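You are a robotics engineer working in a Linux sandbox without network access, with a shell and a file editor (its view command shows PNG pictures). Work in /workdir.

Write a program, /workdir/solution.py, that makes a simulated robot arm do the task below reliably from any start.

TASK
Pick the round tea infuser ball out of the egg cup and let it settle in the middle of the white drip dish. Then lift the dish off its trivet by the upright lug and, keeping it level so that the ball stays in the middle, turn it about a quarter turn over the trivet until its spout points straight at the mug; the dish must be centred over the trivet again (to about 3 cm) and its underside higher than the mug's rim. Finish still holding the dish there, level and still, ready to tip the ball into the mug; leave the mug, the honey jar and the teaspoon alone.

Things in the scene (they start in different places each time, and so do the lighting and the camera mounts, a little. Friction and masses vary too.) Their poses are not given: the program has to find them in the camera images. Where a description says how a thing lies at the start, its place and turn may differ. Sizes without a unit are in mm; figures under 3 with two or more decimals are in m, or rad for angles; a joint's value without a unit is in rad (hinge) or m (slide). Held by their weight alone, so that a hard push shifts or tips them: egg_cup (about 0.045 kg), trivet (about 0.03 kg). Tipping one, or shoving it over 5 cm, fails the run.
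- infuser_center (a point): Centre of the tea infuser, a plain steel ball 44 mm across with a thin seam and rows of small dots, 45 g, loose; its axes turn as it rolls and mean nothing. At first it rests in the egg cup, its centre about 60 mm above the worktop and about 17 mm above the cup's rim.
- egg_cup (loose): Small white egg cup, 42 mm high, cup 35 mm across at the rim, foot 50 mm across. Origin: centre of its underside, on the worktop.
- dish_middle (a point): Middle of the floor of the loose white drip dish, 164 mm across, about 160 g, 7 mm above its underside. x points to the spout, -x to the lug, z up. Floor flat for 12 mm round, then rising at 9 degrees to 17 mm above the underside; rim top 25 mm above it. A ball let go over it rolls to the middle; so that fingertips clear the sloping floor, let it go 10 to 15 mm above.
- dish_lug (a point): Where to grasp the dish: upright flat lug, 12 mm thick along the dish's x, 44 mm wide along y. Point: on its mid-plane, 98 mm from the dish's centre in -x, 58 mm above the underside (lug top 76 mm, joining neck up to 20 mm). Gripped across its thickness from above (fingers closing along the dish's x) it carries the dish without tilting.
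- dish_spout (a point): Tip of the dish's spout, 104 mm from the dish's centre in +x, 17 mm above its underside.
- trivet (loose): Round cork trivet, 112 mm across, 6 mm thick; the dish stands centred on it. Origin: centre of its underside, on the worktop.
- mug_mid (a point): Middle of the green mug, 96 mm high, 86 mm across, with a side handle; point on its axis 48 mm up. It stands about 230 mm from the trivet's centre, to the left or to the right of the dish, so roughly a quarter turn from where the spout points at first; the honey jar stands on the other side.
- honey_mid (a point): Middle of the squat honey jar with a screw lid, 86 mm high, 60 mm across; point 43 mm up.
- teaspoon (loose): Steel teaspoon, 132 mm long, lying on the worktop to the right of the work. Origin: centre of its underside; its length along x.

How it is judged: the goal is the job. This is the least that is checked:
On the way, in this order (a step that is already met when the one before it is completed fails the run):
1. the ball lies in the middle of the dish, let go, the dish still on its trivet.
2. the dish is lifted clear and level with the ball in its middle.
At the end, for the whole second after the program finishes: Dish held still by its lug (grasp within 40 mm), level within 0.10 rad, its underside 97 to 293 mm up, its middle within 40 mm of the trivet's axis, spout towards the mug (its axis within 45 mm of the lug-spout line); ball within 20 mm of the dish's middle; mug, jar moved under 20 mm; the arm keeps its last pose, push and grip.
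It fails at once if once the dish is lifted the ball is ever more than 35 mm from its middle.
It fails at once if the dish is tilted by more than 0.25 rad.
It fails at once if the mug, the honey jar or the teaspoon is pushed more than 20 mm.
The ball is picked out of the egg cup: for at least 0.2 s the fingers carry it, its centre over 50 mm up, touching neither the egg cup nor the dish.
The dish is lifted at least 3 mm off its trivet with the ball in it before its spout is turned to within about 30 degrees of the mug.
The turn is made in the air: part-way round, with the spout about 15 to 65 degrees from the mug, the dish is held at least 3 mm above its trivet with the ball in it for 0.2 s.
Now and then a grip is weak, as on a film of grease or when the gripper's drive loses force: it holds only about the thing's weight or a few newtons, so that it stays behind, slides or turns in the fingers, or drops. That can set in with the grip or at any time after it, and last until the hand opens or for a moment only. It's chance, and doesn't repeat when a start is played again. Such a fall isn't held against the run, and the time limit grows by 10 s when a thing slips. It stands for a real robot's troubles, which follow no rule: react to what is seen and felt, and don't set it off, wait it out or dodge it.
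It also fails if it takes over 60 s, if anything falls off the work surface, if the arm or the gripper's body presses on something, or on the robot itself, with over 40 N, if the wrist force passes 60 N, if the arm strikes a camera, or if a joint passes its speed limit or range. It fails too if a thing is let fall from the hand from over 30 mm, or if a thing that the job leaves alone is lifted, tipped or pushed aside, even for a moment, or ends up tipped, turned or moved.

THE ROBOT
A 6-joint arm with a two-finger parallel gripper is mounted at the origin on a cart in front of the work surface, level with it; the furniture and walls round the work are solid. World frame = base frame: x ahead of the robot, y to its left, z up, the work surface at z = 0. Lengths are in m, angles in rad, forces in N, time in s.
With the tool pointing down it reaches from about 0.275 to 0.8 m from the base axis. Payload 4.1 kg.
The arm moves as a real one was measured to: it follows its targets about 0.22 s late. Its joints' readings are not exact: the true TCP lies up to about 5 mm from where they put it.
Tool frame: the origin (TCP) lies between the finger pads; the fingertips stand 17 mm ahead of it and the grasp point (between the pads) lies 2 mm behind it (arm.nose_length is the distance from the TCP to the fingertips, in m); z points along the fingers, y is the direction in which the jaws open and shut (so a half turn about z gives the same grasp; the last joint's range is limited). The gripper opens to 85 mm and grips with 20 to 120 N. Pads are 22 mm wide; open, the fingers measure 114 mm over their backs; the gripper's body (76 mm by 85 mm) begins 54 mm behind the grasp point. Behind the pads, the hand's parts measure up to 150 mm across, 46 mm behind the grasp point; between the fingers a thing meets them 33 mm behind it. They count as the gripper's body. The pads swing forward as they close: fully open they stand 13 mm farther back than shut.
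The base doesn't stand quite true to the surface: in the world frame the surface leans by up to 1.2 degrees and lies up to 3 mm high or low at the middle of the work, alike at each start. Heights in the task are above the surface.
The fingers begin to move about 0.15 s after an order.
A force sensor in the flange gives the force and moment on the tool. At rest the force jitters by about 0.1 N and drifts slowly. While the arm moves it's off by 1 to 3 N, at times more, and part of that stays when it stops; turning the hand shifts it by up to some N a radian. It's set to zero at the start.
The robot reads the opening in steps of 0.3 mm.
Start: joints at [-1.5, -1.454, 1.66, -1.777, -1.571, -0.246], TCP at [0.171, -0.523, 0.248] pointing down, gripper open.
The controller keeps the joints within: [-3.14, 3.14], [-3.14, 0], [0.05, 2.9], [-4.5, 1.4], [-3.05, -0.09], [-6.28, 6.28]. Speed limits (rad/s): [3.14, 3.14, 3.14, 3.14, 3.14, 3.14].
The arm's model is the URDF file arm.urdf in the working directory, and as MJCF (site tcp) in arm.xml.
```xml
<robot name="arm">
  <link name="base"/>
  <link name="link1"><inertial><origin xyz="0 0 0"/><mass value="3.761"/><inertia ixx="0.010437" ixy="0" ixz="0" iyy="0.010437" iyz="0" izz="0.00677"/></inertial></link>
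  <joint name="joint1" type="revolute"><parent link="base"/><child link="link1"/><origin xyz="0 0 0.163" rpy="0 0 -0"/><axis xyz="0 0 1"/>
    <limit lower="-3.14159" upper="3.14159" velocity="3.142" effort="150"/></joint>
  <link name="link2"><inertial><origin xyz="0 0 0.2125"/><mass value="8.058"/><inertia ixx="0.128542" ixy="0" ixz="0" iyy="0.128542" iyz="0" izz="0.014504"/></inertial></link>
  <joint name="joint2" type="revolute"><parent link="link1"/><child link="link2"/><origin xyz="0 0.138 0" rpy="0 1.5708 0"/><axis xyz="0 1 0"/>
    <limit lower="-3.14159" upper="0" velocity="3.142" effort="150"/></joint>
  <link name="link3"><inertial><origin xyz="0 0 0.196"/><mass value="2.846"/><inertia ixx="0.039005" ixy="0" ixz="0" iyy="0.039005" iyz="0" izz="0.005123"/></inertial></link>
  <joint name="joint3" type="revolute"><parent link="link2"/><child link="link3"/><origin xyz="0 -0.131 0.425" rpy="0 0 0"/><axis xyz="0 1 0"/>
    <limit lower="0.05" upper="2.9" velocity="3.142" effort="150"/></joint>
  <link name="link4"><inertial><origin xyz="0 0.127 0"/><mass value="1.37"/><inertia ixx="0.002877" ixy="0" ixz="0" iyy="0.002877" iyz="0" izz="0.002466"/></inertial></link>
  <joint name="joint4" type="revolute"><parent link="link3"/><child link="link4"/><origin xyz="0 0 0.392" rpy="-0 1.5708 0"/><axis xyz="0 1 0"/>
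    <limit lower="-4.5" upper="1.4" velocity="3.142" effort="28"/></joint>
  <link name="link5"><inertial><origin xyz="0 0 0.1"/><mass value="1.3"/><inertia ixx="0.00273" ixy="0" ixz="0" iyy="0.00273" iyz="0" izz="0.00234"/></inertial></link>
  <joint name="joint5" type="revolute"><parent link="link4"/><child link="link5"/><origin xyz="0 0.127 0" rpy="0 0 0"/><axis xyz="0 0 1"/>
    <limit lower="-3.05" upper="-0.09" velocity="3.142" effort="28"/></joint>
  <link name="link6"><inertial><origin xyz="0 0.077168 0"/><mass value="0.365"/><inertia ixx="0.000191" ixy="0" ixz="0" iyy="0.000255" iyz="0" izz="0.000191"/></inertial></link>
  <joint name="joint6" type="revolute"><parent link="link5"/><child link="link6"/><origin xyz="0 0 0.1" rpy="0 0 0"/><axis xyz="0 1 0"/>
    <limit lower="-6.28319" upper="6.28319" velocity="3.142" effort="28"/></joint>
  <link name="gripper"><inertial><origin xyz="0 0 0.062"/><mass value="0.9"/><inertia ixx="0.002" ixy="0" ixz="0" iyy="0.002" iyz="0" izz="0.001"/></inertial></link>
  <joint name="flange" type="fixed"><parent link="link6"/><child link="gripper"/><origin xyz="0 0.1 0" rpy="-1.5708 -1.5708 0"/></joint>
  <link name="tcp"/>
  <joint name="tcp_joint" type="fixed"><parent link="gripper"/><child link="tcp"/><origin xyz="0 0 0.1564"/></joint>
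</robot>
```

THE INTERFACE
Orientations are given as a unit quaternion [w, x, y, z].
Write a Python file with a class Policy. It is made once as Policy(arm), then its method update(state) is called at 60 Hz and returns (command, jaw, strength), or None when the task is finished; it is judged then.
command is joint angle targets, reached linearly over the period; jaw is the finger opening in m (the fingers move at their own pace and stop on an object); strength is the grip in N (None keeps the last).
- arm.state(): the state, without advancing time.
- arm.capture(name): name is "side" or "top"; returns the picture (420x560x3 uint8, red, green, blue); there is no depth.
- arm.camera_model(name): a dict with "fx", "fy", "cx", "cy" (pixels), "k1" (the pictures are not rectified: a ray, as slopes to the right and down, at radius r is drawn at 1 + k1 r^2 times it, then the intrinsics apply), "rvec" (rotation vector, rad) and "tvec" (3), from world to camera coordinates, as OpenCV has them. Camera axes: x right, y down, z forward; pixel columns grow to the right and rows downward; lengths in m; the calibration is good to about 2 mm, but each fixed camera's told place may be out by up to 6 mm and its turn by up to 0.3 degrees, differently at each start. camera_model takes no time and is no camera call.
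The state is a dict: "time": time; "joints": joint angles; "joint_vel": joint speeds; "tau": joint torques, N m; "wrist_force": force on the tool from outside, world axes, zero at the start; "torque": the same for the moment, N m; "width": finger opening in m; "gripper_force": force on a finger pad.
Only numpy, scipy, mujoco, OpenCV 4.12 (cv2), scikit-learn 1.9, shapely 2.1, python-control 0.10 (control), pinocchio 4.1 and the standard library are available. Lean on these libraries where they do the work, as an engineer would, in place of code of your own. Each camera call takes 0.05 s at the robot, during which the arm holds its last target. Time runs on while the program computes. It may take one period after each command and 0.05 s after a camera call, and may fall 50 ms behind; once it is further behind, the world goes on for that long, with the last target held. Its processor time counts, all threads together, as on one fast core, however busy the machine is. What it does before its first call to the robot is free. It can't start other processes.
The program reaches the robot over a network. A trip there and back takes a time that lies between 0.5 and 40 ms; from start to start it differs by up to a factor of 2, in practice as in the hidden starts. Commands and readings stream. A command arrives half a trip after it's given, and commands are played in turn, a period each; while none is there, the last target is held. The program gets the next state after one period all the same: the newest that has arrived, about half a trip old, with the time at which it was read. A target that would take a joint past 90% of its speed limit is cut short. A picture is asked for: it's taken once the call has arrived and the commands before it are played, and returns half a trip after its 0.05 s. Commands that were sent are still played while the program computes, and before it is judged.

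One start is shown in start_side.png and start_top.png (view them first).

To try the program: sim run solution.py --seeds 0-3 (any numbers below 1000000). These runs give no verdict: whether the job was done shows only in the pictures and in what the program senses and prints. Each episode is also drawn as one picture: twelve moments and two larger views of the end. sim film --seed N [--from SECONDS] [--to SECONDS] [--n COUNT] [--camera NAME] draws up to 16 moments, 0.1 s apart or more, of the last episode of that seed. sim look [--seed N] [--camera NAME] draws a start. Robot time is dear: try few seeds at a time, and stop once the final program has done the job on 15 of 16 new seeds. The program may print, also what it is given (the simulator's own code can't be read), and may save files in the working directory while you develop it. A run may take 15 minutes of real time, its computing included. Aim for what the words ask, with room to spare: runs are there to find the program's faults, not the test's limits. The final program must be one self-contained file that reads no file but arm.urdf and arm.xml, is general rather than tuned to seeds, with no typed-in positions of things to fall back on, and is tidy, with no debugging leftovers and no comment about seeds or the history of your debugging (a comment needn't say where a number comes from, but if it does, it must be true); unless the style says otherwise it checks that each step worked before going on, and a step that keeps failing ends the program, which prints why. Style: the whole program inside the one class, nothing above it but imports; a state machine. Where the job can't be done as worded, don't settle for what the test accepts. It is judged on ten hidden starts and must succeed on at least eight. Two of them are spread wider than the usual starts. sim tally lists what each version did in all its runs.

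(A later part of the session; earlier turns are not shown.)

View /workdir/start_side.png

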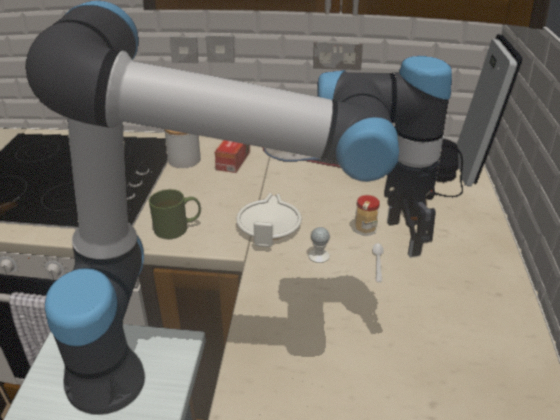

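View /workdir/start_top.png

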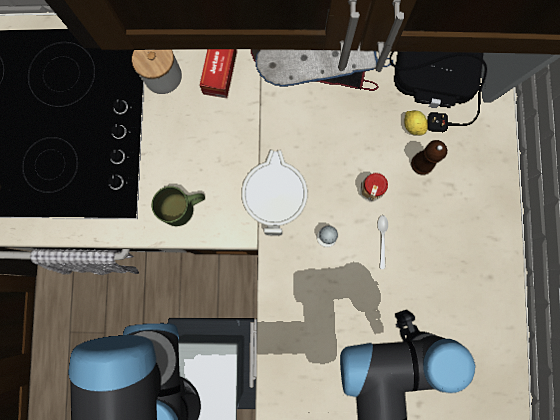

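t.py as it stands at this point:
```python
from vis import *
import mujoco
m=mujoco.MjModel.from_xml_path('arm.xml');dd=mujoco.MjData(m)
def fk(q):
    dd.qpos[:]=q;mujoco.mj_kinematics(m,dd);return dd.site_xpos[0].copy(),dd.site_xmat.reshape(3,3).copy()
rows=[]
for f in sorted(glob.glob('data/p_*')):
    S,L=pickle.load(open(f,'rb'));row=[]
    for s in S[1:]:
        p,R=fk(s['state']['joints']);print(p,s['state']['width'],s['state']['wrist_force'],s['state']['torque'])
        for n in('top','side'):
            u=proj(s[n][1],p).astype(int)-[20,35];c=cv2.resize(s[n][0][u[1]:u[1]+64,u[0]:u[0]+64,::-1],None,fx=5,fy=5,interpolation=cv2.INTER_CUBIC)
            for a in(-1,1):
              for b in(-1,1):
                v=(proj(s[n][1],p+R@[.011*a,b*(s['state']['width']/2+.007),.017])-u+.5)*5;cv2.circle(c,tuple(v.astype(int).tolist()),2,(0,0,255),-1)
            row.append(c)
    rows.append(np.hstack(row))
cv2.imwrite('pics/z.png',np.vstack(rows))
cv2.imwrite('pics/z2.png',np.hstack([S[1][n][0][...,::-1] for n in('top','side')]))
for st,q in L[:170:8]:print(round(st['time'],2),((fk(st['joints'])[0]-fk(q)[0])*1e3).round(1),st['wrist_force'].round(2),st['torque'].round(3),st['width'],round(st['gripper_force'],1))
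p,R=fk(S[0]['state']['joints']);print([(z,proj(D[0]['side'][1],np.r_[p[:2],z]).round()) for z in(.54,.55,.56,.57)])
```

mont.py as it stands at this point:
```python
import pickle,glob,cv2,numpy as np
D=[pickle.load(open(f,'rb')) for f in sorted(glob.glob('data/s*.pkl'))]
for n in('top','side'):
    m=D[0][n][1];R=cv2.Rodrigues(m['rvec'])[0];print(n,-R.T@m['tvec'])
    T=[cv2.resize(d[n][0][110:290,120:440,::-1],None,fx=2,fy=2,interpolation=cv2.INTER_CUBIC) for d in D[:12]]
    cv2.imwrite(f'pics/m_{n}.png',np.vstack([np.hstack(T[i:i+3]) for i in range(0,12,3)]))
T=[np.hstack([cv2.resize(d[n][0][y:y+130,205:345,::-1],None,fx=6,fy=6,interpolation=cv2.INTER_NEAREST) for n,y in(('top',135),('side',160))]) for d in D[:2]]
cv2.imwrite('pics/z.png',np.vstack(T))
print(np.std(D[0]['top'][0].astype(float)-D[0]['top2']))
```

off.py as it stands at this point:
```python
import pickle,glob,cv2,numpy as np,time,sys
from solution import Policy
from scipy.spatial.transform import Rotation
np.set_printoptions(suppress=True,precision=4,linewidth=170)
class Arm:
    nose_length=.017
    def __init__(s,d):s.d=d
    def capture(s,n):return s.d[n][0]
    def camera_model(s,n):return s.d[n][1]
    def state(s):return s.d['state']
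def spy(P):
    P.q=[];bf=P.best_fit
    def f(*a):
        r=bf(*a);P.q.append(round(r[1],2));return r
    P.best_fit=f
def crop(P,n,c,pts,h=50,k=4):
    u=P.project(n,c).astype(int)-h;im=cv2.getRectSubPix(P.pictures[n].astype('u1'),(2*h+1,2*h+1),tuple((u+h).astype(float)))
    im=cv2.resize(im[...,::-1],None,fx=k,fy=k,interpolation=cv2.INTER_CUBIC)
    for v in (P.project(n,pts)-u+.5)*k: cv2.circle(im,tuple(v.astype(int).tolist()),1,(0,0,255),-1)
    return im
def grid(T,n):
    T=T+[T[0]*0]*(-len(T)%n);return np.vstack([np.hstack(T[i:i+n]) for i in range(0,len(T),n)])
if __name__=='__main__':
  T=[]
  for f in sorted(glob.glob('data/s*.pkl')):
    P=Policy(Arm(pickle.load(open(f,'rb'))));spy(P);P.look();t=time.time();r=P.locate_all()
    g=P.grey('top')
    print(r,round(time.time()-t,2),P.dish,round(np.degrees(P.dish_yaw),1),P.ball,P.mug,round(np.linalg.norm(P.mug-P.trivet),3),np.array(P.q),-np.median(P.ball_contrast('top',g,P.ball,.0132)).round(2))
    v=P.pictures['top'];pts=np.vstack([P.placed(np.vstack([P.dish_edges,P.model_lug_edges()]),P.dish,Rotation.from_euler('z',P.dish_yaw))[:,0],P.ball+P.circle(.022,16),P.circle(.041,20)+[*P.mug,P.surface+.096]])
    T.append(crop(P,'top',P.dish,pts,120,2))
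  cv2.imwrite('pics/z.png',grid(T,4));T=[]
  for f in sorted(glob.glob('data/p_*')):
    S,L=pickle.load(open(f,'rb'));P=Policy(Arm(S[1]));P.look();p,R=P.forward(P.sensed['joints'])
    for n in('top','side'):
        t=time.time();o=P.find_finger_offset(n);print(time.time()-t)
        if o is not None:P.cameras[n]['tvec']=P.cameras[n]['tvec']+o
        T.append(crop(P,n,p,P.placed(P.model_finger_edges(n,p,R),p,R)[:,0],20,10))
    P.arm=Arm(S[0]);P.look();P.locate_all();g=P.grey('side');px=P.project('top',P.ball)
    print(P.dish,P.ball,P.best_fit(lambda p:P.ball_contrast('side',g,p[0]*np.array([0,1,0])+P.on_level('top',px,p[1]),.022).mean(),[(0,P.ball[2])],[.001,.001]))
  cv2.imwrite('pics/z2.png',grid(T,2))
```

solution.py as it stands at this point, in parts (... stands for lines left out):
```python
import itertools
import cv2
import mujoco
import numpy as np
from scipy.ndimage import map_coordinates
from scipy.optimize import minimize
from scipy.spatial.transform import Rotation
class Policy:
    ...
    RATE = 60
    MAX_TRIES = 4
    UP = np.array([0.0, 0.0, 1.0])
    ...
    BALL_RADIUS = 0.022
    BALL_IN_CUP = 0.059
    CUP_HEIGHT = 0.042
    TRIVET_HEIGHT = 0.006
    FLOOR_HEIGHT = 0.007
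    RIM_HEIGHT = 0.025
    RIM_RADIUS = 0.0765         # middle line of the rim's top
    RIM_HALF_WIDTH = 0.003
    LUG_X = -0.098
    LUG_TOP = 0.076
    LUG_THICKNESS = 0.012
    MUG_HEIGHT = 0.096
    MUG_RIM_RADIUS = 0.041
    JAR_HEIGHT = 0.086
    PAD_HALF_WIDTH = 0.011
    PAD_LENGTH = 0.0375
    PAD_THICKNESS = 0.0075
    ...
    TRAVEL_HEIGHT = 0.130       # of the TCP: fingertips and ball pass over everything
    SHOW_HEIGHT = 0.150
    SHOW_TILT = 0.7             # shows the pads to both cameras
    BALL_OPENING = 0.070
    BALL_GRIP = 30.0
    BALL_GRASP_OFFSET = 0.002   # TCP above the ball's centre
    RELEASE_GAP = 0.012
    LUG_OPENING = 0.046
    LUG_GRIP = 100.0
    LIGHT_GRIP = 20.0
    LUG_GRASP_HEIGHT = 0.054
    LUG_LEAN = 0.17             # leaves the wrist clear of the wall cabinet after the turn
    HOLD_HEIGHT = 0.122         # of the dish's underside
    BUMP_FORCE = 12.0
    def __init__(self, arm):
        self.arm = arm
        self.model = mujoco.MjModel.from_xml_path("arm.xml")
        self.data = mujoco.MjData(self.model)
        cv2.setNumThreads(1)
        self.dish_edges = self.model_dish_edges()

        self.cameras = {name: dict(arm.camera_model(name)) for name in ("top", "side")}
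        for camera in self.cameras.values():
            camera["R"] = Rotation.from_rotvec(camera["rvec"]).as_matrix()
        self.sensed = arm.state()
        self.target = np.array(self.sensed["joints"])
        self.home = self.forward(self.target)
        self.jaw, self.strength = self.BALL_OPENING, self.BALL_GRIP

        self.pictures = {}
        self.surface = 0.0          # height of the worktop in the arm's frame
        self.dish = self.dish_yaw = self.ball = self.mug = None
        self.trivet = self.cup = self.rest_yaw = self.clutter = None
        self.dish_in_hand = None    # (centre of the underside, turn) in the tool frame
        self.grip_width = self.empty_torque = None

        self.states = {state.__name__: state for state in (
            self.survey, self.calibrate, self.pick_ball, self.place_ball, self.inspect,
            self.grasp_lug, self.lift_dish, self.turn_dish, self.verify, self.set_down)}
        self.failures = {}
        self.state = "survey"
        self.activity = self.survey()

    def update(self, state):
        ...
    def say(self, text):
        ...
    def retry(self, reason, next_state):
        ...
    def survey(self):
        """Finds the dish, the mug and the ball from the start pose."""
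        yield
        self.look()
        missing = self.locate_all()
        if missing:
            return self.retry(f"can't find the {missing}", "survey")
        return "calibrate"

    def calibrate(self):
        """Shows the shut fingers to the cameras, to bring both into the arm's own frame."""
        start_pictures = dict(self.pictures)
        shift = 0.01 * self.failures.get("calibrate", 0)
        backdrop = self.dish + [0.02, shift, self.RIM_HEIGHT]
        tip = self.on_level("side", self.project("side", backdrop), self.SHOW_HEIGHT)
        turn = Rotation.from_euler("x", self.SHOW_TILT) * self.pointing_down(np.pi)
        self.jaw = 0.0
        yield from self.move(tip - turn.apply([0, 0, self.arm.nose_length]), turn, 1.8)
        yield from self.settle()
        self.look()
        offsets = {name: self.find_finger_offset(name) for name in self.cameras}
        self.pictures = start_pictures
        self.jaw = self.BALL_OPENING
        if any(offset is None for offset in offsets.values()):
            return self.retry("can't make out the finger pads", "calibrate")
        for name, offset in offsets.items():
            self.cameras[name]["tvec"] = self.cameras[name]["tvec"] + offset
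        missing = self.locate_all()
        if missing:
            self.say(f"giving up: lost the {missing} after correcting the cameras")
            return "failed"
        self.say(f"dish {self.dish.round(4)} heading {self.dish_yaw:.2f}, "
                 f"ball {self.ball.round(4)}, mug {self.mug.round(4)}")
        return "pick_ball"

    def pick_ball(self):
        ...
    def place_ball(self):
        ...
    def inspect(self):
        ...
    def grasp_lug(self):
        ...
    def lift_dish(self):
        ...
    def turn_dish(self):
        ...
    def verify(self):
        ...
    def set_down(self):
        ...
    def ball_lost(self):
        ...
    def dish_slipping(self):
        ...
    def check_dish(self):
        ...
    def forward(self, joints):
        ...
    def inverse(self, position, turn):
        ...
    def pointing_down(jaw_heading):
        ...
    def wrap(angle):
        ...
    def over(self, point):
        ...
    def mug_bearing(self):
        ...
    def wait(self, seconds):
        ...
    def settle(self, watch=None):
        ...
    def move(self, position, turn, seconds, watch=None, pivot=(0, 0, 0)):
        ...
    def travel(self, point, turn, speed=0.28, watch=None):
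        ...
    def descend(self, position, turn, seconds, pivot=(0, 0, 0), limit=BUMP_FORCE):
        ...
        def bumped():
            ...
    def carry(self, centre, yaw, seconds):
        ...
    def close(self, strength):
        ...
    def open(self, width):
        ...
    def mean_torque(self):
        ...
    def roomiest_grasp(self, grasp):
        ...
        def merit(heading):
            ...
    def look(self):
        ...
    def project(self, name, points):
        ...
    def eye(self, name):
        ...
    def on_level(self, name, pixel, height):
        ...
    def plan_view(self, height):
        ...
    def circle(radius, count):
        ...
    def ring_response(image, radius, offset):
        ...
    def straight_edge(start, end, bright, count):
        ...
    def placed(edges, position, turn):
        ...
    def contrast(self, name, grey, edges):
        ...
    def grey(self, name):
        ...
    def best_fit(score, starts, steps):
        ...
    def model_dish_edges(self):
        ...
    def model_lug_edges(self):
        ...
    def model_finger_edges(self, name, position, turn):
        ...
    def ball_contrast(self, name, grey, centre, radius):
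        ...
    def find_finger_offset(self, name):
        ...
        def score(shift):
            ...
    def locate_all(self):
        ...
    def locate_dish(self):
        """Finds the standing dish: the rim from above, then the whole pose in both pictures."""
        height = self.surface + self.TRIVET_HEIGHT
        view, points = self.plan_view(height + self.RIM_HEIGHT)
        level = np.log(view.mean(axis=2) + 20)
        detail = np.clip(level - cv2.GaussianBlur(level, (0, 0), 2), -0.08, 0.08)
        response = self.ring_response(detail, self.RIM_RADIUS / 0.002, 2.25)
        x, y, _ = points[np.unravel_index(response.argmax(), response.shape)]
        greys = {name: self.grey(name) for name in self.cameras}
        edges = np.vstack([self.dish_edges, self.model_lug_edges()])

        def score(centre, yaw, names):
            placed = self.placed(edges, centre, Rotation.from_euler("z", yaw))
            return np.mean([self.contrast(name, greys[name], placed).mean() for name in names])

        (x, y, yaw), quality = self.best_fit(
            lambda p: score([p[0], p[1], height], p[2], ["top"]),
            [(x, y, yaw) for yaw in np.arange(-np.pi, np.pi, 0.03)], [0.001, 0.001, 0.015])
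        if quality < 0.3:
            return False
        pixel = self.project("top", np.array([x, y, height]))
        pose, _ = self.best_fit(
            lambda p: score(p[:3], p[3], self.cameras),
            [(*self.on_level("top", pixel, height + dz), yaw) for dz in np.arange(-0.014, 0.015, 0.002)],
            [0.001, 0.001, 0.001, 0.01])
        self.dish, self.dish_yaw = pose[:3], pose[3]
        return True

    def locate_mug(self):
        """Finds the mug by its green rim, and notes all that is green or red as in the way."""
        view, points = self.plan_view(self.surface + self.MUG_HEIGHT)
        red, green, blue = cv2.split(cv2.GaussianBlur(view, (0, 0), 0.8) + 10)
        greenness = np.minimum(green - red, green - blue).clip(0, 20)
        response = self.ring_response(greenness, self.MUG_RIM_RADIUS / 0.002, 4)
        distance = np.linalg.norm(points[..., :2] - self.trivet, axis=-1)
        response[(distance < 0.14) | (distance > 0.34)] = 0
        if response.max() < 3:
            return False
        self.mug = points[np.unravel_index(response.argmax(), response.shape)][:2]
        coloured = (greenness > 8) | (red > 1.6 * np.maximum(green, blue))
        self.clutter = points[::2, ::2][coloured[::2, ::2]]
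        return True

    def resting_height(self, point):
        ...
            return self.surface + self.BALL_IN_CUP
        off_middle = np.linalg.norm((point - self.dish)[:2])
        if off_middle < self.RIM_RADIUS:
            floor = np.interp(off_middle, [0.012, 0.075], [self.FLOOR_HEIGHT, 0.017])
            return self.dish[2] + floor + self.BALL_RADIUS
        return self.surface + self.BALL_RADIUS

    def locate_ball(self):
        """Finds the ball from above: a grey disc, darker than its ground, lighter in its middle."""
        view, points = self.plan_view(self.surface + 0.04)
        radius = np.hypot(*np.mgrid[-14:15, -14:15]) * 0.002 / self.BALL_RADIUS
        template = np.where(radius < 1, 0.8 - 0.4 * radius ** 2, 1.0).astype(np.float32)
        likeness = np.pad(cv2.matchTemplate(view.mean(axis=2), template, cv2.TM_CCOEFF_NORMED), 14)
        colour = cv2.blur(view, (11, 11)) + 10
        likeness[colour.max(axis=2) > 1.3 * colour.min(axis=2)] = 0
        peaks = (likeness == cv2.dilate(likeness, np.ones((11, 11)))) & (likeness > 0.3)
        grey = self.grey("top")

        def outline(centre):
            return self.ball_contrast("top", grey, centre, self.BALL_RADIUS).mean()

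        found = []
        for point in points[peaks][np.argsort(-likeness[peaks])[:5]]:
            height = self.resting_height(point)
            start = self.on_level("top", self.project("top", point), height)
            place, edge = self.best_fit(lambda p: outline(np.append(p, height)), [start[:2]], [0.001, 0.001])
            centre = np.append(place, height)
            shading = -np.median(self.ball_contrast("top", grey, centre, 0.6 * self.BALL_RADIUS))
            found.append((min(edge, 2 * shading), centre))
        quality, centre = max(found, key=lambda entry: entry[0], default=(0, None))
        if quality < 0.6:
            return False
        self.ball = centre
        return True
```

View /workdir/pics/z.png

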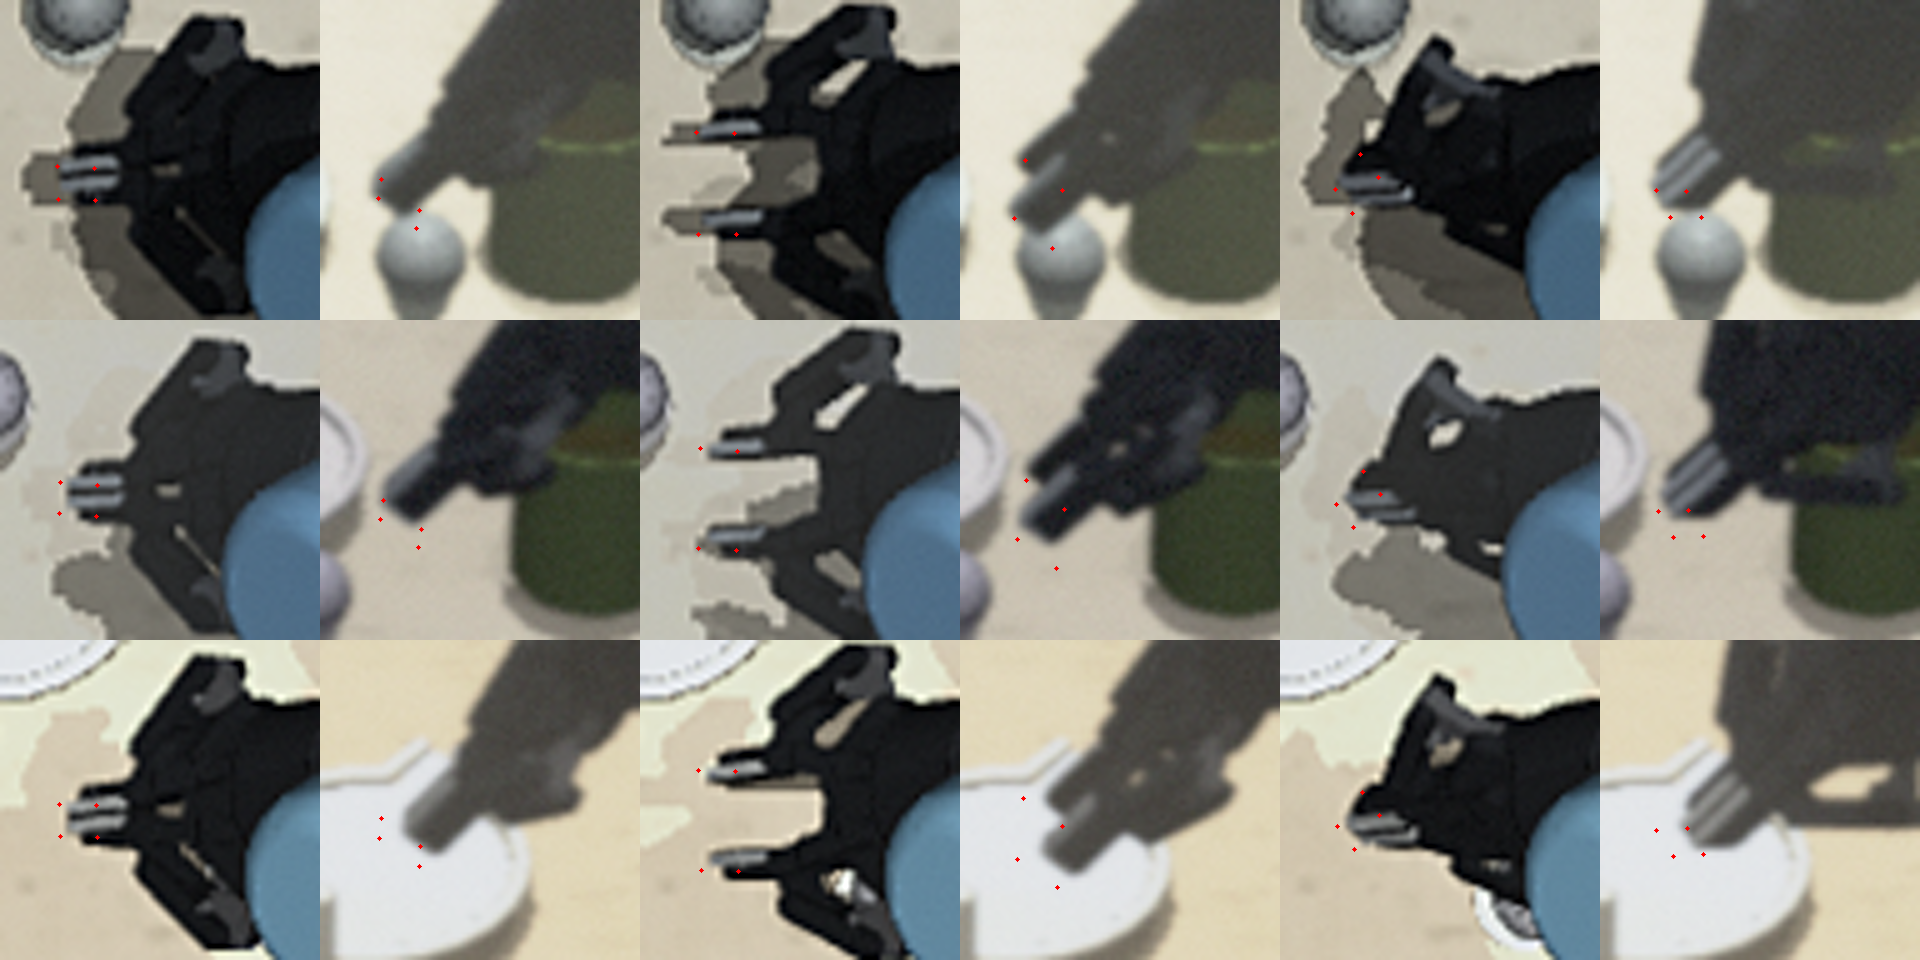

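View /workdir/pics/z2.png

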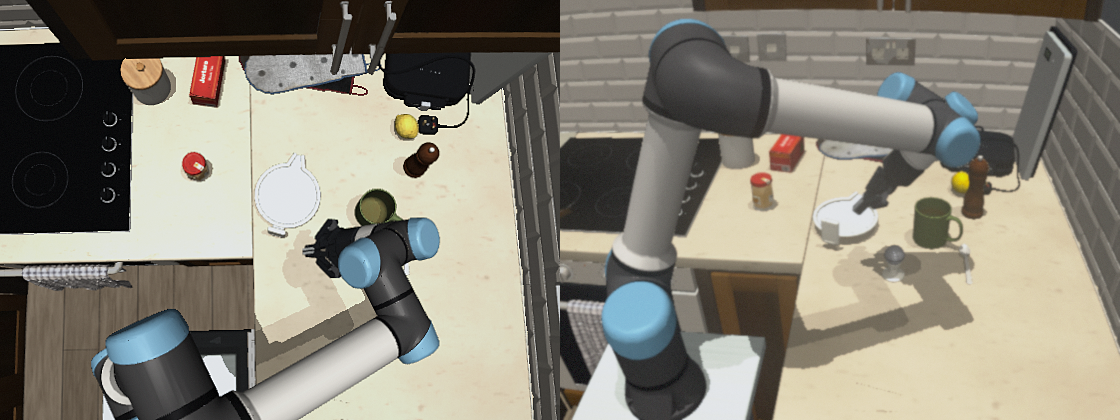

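```bash
cd /workdir; python - <<'E'
s=open('solution.py').read()
s=s.replace('''        self.pictures = {}
''','''        self.calibrated = False
        self.pictures = {}
''')
s=s.replace('''        missing = self.locate_all()
        if missing:
            self.say''','''        self.calibrated = True
        missing = self.locate_all()
        if missing:
            self.say''')
a=s.index('        pixel = self.project("top", np.array([x, y, height]))');b=s.index('    def locate_mug')
s=s[:a]+'''        pose = np.array([x, y, height, yaw])
        if self.calibrated:
            pixel = self.project("top", pose[:3])
            heights = height + np.arange(-0.014, 0.015, 0.002)
            pose, _ = self.best_fit(lambda p: score(p[:3], p[3], self.cameras),
                                    [(*self.on_level("top", pixel, z), yaw) for z in heights],
                                    [0.001, 0.001, 0.001, 0.01])
        self.dish, self.dish_yaw = pose[:3], pose[3]
        return True

'''+s[b:]
open('solution.py','w').write(s)
E
cat > t.py <<'E'
from off import *
for f in sorted(glob.glob('data/s*.pkl')):
    P=Policy(Arm(pickle.load(open(f,'rb'))));P.look();r=P.locate_all()
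    view, points = P.plan_view(.096)
    red, green, blue = cv2.split(cv2.GaussianBlur(view, (0, 0), 0.8) + 10)
    gr=np.minimum(green - red, green - blue).clip(0, 20)
    re=P.ring_response(gr,20.5,4);i=np.unravel_index(re.argmax(),re.shape);m=re.max();re[i[0]-50:i[0]+50,max(0,i[1]-50):i[1]+50]=0
    view, points = P.plan_view(.04)
    radius = np.hypot(*np.mgrid[-14:15, -14:15]) /11
    template = np.where(radius < 1, 0.8 - 0.4 * radius ** 2, 1.0).astype(np.float32)
    L = np.pad(cv2.matchTemplate(view.mean(axis=2), template, cv2.TM_CCOEFF_NORMED), 14)
    colour = cv2.blur(view, (11, 11)) + 10
    sat=colour.max(2)/colour.min(2);pk=(L == cv2.dilate(L, np.ones((11, 11))))&(sat<1.4)
    print(r,m,re.max());g=P.grey('top')
    for k in np.argsort(-L[pk])[:4]:
        c=points[pk][k];print('   ',c,L[pk][k].round(2),sat[pk][k].round(2),P.ball_contrast('top',g,c,.022).mean().round(2),[np.percentile(-P.ball_contrast('top',g,c,r),[25,50]).round(2) for r in(.009,.013,.016)])
E
python t.py
```

```text
None 7.188871 0.86950594
    [ 0.412 -0.312  0.04 ] 0.62 1.07 1.21 [array([0.16, 0.81]), array([0.58, 0.78]), array([0.2 , 0.81])]
    [ 0.808 -0.448  0.04 ] 0.57 1.01 1.65 [array([0.01, 0.06]), array([-0.42, -0.12]), array([-1.37, -1.05])]
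    [ 0.53  -0.668  0.04 ] 0.53 1.12 0.22 [array([0.09, 0.25]), array([-0.01,  0.08]), array([-0.27, -0.09])]
    [0.23  0.122 0.04 ] 0.53 1.34 0.23 [array([-0.05,  0.03]), array([-0.16, -0.  ]), array([-0.18, -0.05])]
None 5.715569 0.62604886
    [ 0.202 -0.552  0.04 ] 0.59 1.08 1.57 [array([0.14, 0.43]), array([-0.45,  0.26]), array([-0.68, -0.05])]
    [ 0.8  -0.44  0.04] 0.56 1.03 1.73 [array([-0.03,  0.03]), array([-0.34, -0.07]), array([-1.15, -0.74])]
    [ 0.398 -0.234  0.04 ] 0.55 1.04 1.79 [array([0.64, 0.81]), array([0.97, 1.18]), array([1.24, 1.32])]
    [ 0.178 -0.432  0.04 ] 0.55 1.18 1.35 [array([-0.07,  0.01]), array([-0.44,  0.06]), array([-1.12, -0.13])]
ball 6.479893 0.3629067
    [ 0.446 -0.298  0.04 ] 0.73 1.13 2.05 [array([-0.05, -0.02]), array([0.05, 0.08]), array([-0.16,  0.03])]
    [ 0.216 -0.556  0.04 ] 0.59 1.1 1.61 [array([0.07, 0.35]), array([-0.29, -0.05]), array([-1.05, -0.15])]
    [ 0.81  -0.446  0.04 ] 0.56 1.02 1.57 [array([-0.05,  0.06]), array([-0.31, -0.12]), array([-1.24, -0.7 ])]
    [ 0.218 -0.658  0.04 ] 0.56 1.15 1.3 [array([-0.13, -0.02]), array([0.02, 0.09]), array([0.04, 0.12])]
None 6.7047086 0.25380737
    [ 0.442 -0.304  0.04 ] 0.81 1.06 2.18 [array([1.05, 1.13]), array([1.07, 1.12]), array([1.32, 1.37])]
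    [ 0.806 -0.452  0.04 ] 0.56 1.01 1.67 [array([-0.05,  0.03]), array([-0.43, -0.12]), array([-1.22, -0.72])]
    [0.226 0.11  0.04 ] 0.56 1.32 0.25 [array([-0.06,  0.01]), array([-0.14, -0.01]), array([-0.13, -0.06])]
    [ 0.53  -0.674  0.04 ] 0.53 1.11 0.22 [array([0.1 , 0.24]), array([-0.  ,  0.14]), array([-0.33, -0.08])]
None 7.0065794 1.4910322
    [ 0.478 -0.296  0.04 ] 0.73 1.08 2.0 [array([1.04, 1.1 ]), array([1.11, 1.21]), array([1.42, 1.5 ])]
    [ 0.28  -0.384  0.04 ] 0.56 1.13 0.53 [array([-0.04, -0.01]), array([0.01, 0.06]), array([-0.02,  0.03])]
    [ 0.796 -0.446  0.04 ] 0.55 1.01 1.71 [array([-0.01,  0.04]), array([-0.43, -0.11]), array([-1.5 , -0.96])]
    [0.226 0.116 0.04 ] 0.54 1.35 0.22 [array([-0.06,  0.02]), array([-0.15, -0.02]), array([-0.09, -0.04])]
None 6.2891083 0.8477812
    [ 0.404 -0.338  0.04 ] 0.69 1.06 2.01 [array([1.14, 1.16]), array([1.26, 1.36]), array([1.44, 1.54])]
    [ 0.802 -0.448  0.04 ] 0.57 1.02 1.77 [array([-0.01,  0.05]), array([-0.37, -0.11]), array([-1.18, -0.74])]
    [ 0.212 -0.556  0.04 ] 0.55 1.08 1.56 [array([0.04, 0.45]), array([-0.15,  0.1 ]), array([-1.15,  0.01])]
    [0.814 0.01  0.04 ] 0.52 1.03 1.15 [array([-0.01,  0.03]), array([0.04, 0.23]), array([0.02, 0.13])]
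None 5.136031 0.17613213
    [ 0.436 -0.284  0.04 ] 0.65 1.06 1.85 [array([0.97, 1.04]), array([1.19, 1.28]), array([1.44, 1.51])]
    [ 0.212 -0.556  0.04 ] 0.59 1.04 1.54 [array([-0.  ,  0.25]), array([-0.43,  0.12]), array([-0.87,  0.02])]
    [ 0.808 -0.448  0.04 ] 0.55 1.06 1.54 [array([-0.04,  0.01]), array([-0.33, -0.07]), array([-0.98, -0.47])]
    [0.222 0.108 0.04 ] 0.52 1.37 0.2 [array([-0.05,  0.04]), array([-0.12, -0.02]), array([-0.12, -0.06])]
None 5.9569826 0.78428197
    [ 0.472 -0.338  0.04 ] 0.67 1.05 1.83 [array([0.89, 0.95]), array([1.05, 1.12]), array([1.37, 1.48])]
    [ 0.21  -0.562  0.04 ] 0.55 1.13 1.44 [array([0.08, 0.35]), array([-0.21,  0.04]), array([-1.37, -0.49])]
    [0.23 0.12 0.04] 0.54 1.38 0.22 [array([-0.06, -0.  ]), array([-0.13, -0.01]), array([-0.14, -0.02])]
    [ 0.53  -0.668  0.04 ] 0.53 1.13 0.22 [array([0.2 , 0.37]), array([0.01, 0.16]), array([-0.41, -0.19])]
None 4.563091 0.20173083
    [ 0.394 -0.376  0.04 ] 0.68 1.07 1.9 [array([0.72, 0.8 ]), array([0.94, 1.01]), array([1.16, 1.23])]
    [ 0.804 -0.444  0.04 ] 0.59 1.01 1.68 [array([0.  , 0.05]), array([-0.39, -0.15]), array([-1.37, -0.77])]
    [ 0.394 -0.362  0.04 ] 0.59 1.04 1.09 [array([-1.14, -0.45]), array([-0.69, -0.14]), array([-0.19,  0.23])]
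    [ 0.21  -0.554  0.04 ] 0.55 1.02 1.52 [array([0.03, 0.2 ]), array([-0.31,  0.06]), array([-1.02,  0.15])]
None 5.8072386 1.2936708
    [ 0.35  -0.418  0.04 ] 0.79 1.03 2.27 [array([1.19, 1.26]), array([1.24, 1.27]), array([1.53, 1.6 ])]
    [ 0.804 -0.448  0.04 ] 0.58 1.03 1.64 [array([-0.02,  0.06]), array([-0.34, -0.17]), array([-1.41, -0.69])]
    [ 0.526 -0.67   0.04 ] 0.52 1.14 0.16 [array([0.09, 0.19]), array([0.  , 0.13]), array([-0.19, -0.05])]
    [ 0.694 -0.646  0.04 ] 0.51 1.06 1.19 [array([-0.01,  0.49]), array([0.16, 0.31]), array([-0.98,  0.26])]
None 6.4914794 0.47518775
    [ 0.422 -0.378  0.04 ] 0.63 1.02 1.61 [array([-1.05, -0.27]), array([-0.81, -0.38]), array([-0.76, -0.3 ])]
    [ 0.444 -0.382  0.04 ] 0.62 1.07 1.99 [array([0.75, 0.9 ]), array([0.99, 1.23]), array([1.41, 1.51])]
    [ 0.432 -0.268  0.04 ] 0.6 1.14 1.49 [array([-0.02,  0.1 ]), array([-0.17,  0.14]), array([-1.76, -0.51])]
    [ 0.222 -0.554  0.04 ] 0.58 1.1 1.54 [array([-0.03,  0.61]), array([-0.3 ,  0.31]), array([-1.23, -0.17])]
None 6.0126677 0.28965867
    [ 0.398 -0.378  0.04 ] 0.65 1.11 1.48 [array([-0.03,  0.  ]), array([-0.  ,  0.03]), array([-0.  ,  0.05])]
    [ 0.796 -0.446  0.04 ] 0.58 1.01 1.58 [array([0.03, 0.06]), array([-0.32, -0.08]), array([-1.43, -0.73])]
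    [ 0.204 -0.56   0.04 ] 0.57 1.13 1.54 [array([0.01, 0.25]), array([-0.63, -0.13]), array([-1.37, -0.17])]
    [ 0.446 -0.344  0.04 ] 0.57 1.06 1.75 [array([0.42, 0.91]), array([1.08, 1.24]), array([1.14, 1.29])]
```

```bash
cd /workdir; python - <<'E'
s=open('solution.py').read()
a=s.index('    def locate_ball')
s=s[:a]+'''    def locate_ball(self):
        """Finds the ball from above: a grey disc that, unlike a shadow, is lighter in its middle."""
        view, points = self.plan_view(self.surface + 0.04)
        level = cv2.GaussianBlur(np.log(view.mean(axis=2) + 20), (0, 0), 1)
        slopes = np.gradient(level)
        steepness = np.hypot(*slopes) + 0.01
        offsets = np.mgrid[-9:10, -9:10]
        radius = np.hypot(*offsets)
        ring = (radius > 3) & (radius < 8.5)
        inward = -offsets * ring / np.maximum(radius, 1) / ring.sum()
        likeness = sum(cv2.filter2D(slope / steepness, -1, kernel) for slope, kernel in zip(slopes, inward))
        colour = cv2.blur(view, (11, 11)) + 10
        likeness[colour.max(axis=2) > 1.35 * colour.min(axis=2)] = 0
        peaks = (likeness == cv2.dilate(likeness, np.ones((11, 11)))) & (likeness > 0.4)
        grey = self.grey("top")

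        def match(centre):
            outline = self.ball_contrast("top", grey, centre, self.BALL_RADIUS).mean()
            shading = -self.ball_contrast("top", grey, centre, 0.7 * self.BALL_RADIUS).mean()
            return np.array([outline, shading])

        found = []
        for point in points[peaks][np.argsort(-likeness[peaks])[:4]]:
            height = self.resting_height(point)
            start = self.on_level("top", self.project("top", point), height)
            place, _ = self.best_fit(lambda p: match(np.append(p, height)).sum(), [start[:2]], [0.001, 0.001])
            centre = np.append(place, height)
            found.append((match(centre).min(), centre))
        print([(round(q,2),c[:2].round(2)) for q,c in found],np.sort(likeness[peaks])[::-1][:4].round(2))
        quality, centre = max(found, key=lambda entry: entry[0], default=(0, None))
        if quality < 0.6:
            return False
        self.ball = centre
        return True
'''
s=s.replace('response.max() < 3','response.max() < 2')
open('solution.py','w').write(s)
E
sed -i 's/P.arm=Arm(S\[0\]);/P.arm=Arm(S[0]);P.calibrated=True;/' off.py; python off.py
```

```text
[(np.float32(1.29), array([ 0.41, -0.3 ])), (np.float32(0.7), array([ 0.62, -0.65])), (np.float32(0.37), array([ 0.82, -0.53])), (np.float32(0.24), array([ 0.16, -0.58]))] [0.82 0.64 0.58 0.54]
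None 0.21 [ 0.566  -0.2041  0.006 ] -16.0 [ 0.4141 -0.3043  0.059 ] [ 0.514 -0.424] 0.226 [1.33 2.71 1.87 1.54 0.7 ] 1.12
[(np.float32(1.34), array([ 0.4 , -0.24])), (np.float32(0.09), array([ 0.81, -0.52])), (np.float32(0.56), array([ 0.75, -0.64])), (np.float32(0.31), array([0.35, 0.2 ]))] [0.82 0.6  0.53 0.52]
None 0.21 [ 0.5601 -0.2804  0.006 ] 11.8 [ 0.3959 -0.2353  0.059 ] [ 0.53  -0.032] 0.25 [1.59 3.24 1.86 1.62 1.43] 1.16
[(np.float32(1.41), array([ 0.45, -0.27])), (np.float32(-0.08), array([ 0.19, -0.63])), (np.float32(0.41), array([0.36, 0.17])), (np.float32(0.28), array([0.36, 0.2 ]))] [0.83 0.59 0.55 0.55]
None 0.2 [ 0.5749 -0.2068  0.006 ] -7.2 [ 0.4541 -0.2667  0.059 ] [ 0.566 -0.416] 0.209 [1.61 3.19 1.4  1.58 1.52] 1.18
[(np.float32(1.38), array([ 0.44, -0.3 ])), (np.float32(0.61), array([ 0.62, -0.65])), (np.float32(-0.02), array([ 0.82, -0.53])), (np.float32(0.47), array([ 0.81, -0.49]))] [0.85 0.64 0.54 0.53]
None 0.21 [ 0.5285 -0.211   0.006 ] 7.4 [ 0.4393 -0.3035  0.059 ] [ 0.564 -0.416] 0.208 [1.29 3.67 1.86 1.77 2.04] 1.15
[(np.float32(1.49), array([ 0.48, -0.3 ])), (np.float32(0.24), array([ 0.81, -0.53])), (np.float32(-0.17), array([0.62, 0.07])), (np.float32(-0.4), array([0.73, 0.07]))] [0.86 0.61 0.52 0.52]
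None 0.21 [ 0.6009 -0.2002  0.006 ] -12.8 [ 0.4764 -0.2967  0.059 ] [0.662 0.04 ] 0.248 [1.23 3.64 2.1  0.89 0.94] 1.24
[(np.float32(1.54), array([ 0.4 , -0.34])), (np.float32(0.22), array([ 0.82, -0.43])), (np.float32(0.2), array([0.36, 0.21])), (np.float32(0.67), array([ 0.75, -0.65]))] [0.87 0.59 0.55 0.54]
None 0.21 [ 0.5275 -0.2109  0.006 ] -1.6 [ 0.4018 -0.3378  0.059 ] [ 0.53 -0.42] 0.209 [1.34 3.65 1.03 1.14 1.62] 1.39
[(np.float32(1.49), array([ 0.43, -0.28])), (np.float32(0.08), array([ 0.82, -0.43])), (np.float32(0.62), array([ 0.63, -0.64])), (np.float32(0.53), array([ 0.81, -0.49]))] [0.85 0.66 0.59 0.58]
None 0.22 [ 0.5904 -0.2174  0.006 ] -4.1 [ 0.4342 -0.284   0.059 ] [ 0.548 -0.418] 0.205 [1.2  3.43 1.3  1.76 2.03] 1.29
[(np.float32(1.43), array([ 0.47, -0.34])), (np.float32(0.71), array([ 0.75, -0.64])), (np.float32(0.44), array([0.36, 0.22])), (np.float32(0.62), array([ 0.82, -0.53]))] [0.85 0.54 0.54 0.53]
None 0.2 [ 0.5521 -0.2033  0.006 ] -1.8 [ 0.4698 -0.3369  0.059 ] [ 0.562 -0.406] 0.203 [1.47 3.37 1.7  1.17 1.69] 1.16
[(np.float32(1.22), array([ 0.39, -0.37])), (np.float32(-0.13), array([ 0.17, -0.53])), (np.float32(0.37), array([ 0.82, -0.42])), (np.float32(0.01), array([ 0.82, -0.53]))] [0.8  0.55 0.53 0.53]
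None 0.21 [ 0.5141 -0.2882  0.006 ] -18.2 [ 0.3922 -0.3749  0.059 ] [ 0.61 -0.05] 0.257 [1.43 3.2  1.17 1.21 1.73] 1.02
[(np.float32(1.56), array([ 0.35, -0.42])), (np.float32(0.34), array([ 0.19, -0.12])), (np.float32(0.07), array([ 0.82, -0.53])), (np.float32(0.25), array([0.35, 0.22]))] [0.87 0.56 0.53 0.53]
None 0.2 [ 0.5293 -0.2971  0.006 ] -17.0 [ 0.3492 -0.4163  0.059 ] [ 0.484 -0.504] 0.212 [1.28 3.91 0.77 1.75 1.15] 1.31
[(np.float32(1.5), array([ 0.44, -0.38])), (np.float32(0.04), array([ 0.83, -0.42])), (np.float32(0.05), array([0.36, 0.22])), (np.float32(-0.06), array([ 0.66, -0.63]))] [0.84 0.54 0.54 0.54]
None 0.2 [ 0.5458 -0.2464  0.006 ] 11.7 [ 0.4428 -0.3803  0.059 ] [ 0.552 -0.456] 0.21 [1.4  3.63 1.27 1.05 1.52] 1.26
[(np.float32(1.38), array([ 0.45, -0.34])), (np.float32(0.14), array([0.35, 0.21])), (np.float32(0.28), array([ 0.81, -0.43])), (np.float32(-0.26), array([0.59, 0.07]))] [0.8  0.57 0.56 0.55]
None 0.2 [ 0.5573 -0.1982  0.006 ] -14.3 [ 0.4451 -0.3417  0.059 ] [0.628 0.04 ] 0.248 [1.61 3.48 1.19 1.12 0.86] 1.33
  2.9 s  survey: top camera is off by [-0.1 -3. ] mm (match 3.5)
0.06049776077270508
  2.9 s  survey: side camera is off by [-3.4 -3.5] mm (match 4.0)
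0.05753946304321289
[(np.float32(1.43), array([ 0.47, -0.34])), (np.float32(0.62), array([ 0.82, -0.53])), (np.float32(0.48), array([0.36, 0.17])), (np.float32(0.48), array([0.36, 0.2 ]))] [0.86 0.53 0.52 0.51]
[ 0.55   -0.2027 -0.0004] [ 0.4675 -0.3372  0.0526] (array([0.0011, 0.0517]), np.float64(1.5511329174041748))
  2.9 s  survey: top camera is off by [ 2.1 -2.5] mm (match 3.3)
0.06020092964172363
  2.9 s  survey: side camera is off by [-0.9 -8.4] mm (match 4.2)
0.0558018684387207
[(np.float32(1.49), array([ 0.43, -0.28])), (np.float32(0.08), array([ 0.82, -0.43])), (np.float32(0.68), array([ 0.62, -0.65])), (np.float32(0.55), array([ 0.81, -0.48]))] [0.85 0.66 0.58 0.55]
[ 0.5888 -0.2151  0.0006] [ 0.4321 -0.2819  0.0536] (array([-0.    ,  0.0531]), np.float64(0.6375004053115845))
  2.9 s  survey: top camera is off by [ 2.3 -1.2] mm (match 3.6)
0.058862924575805664
  2.9 s  survey: side camera is off by [ 8.8 -3.2] mm (match 4.3)
0.05601096153259277
[(np.float32(1.55), array([ 0.35, -0.41])), (np.float32(0.08), array([ 0.82, -0.53])), (np.float32(0.34), array([ 0.19, -0.12])), (np.float32(0.67), array([ 0.21, -0.56]))] [0.87 0.58 0.56 0.53]
[ 0.5294 -0.295  -0.0021] [ 0.3485 -0.4148  0.0509] (array([0.0004, 0.0552]), np.float64(1.46746027469635))
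```

View /workdir/pics/z.png

View /workdir/pics/z2.png

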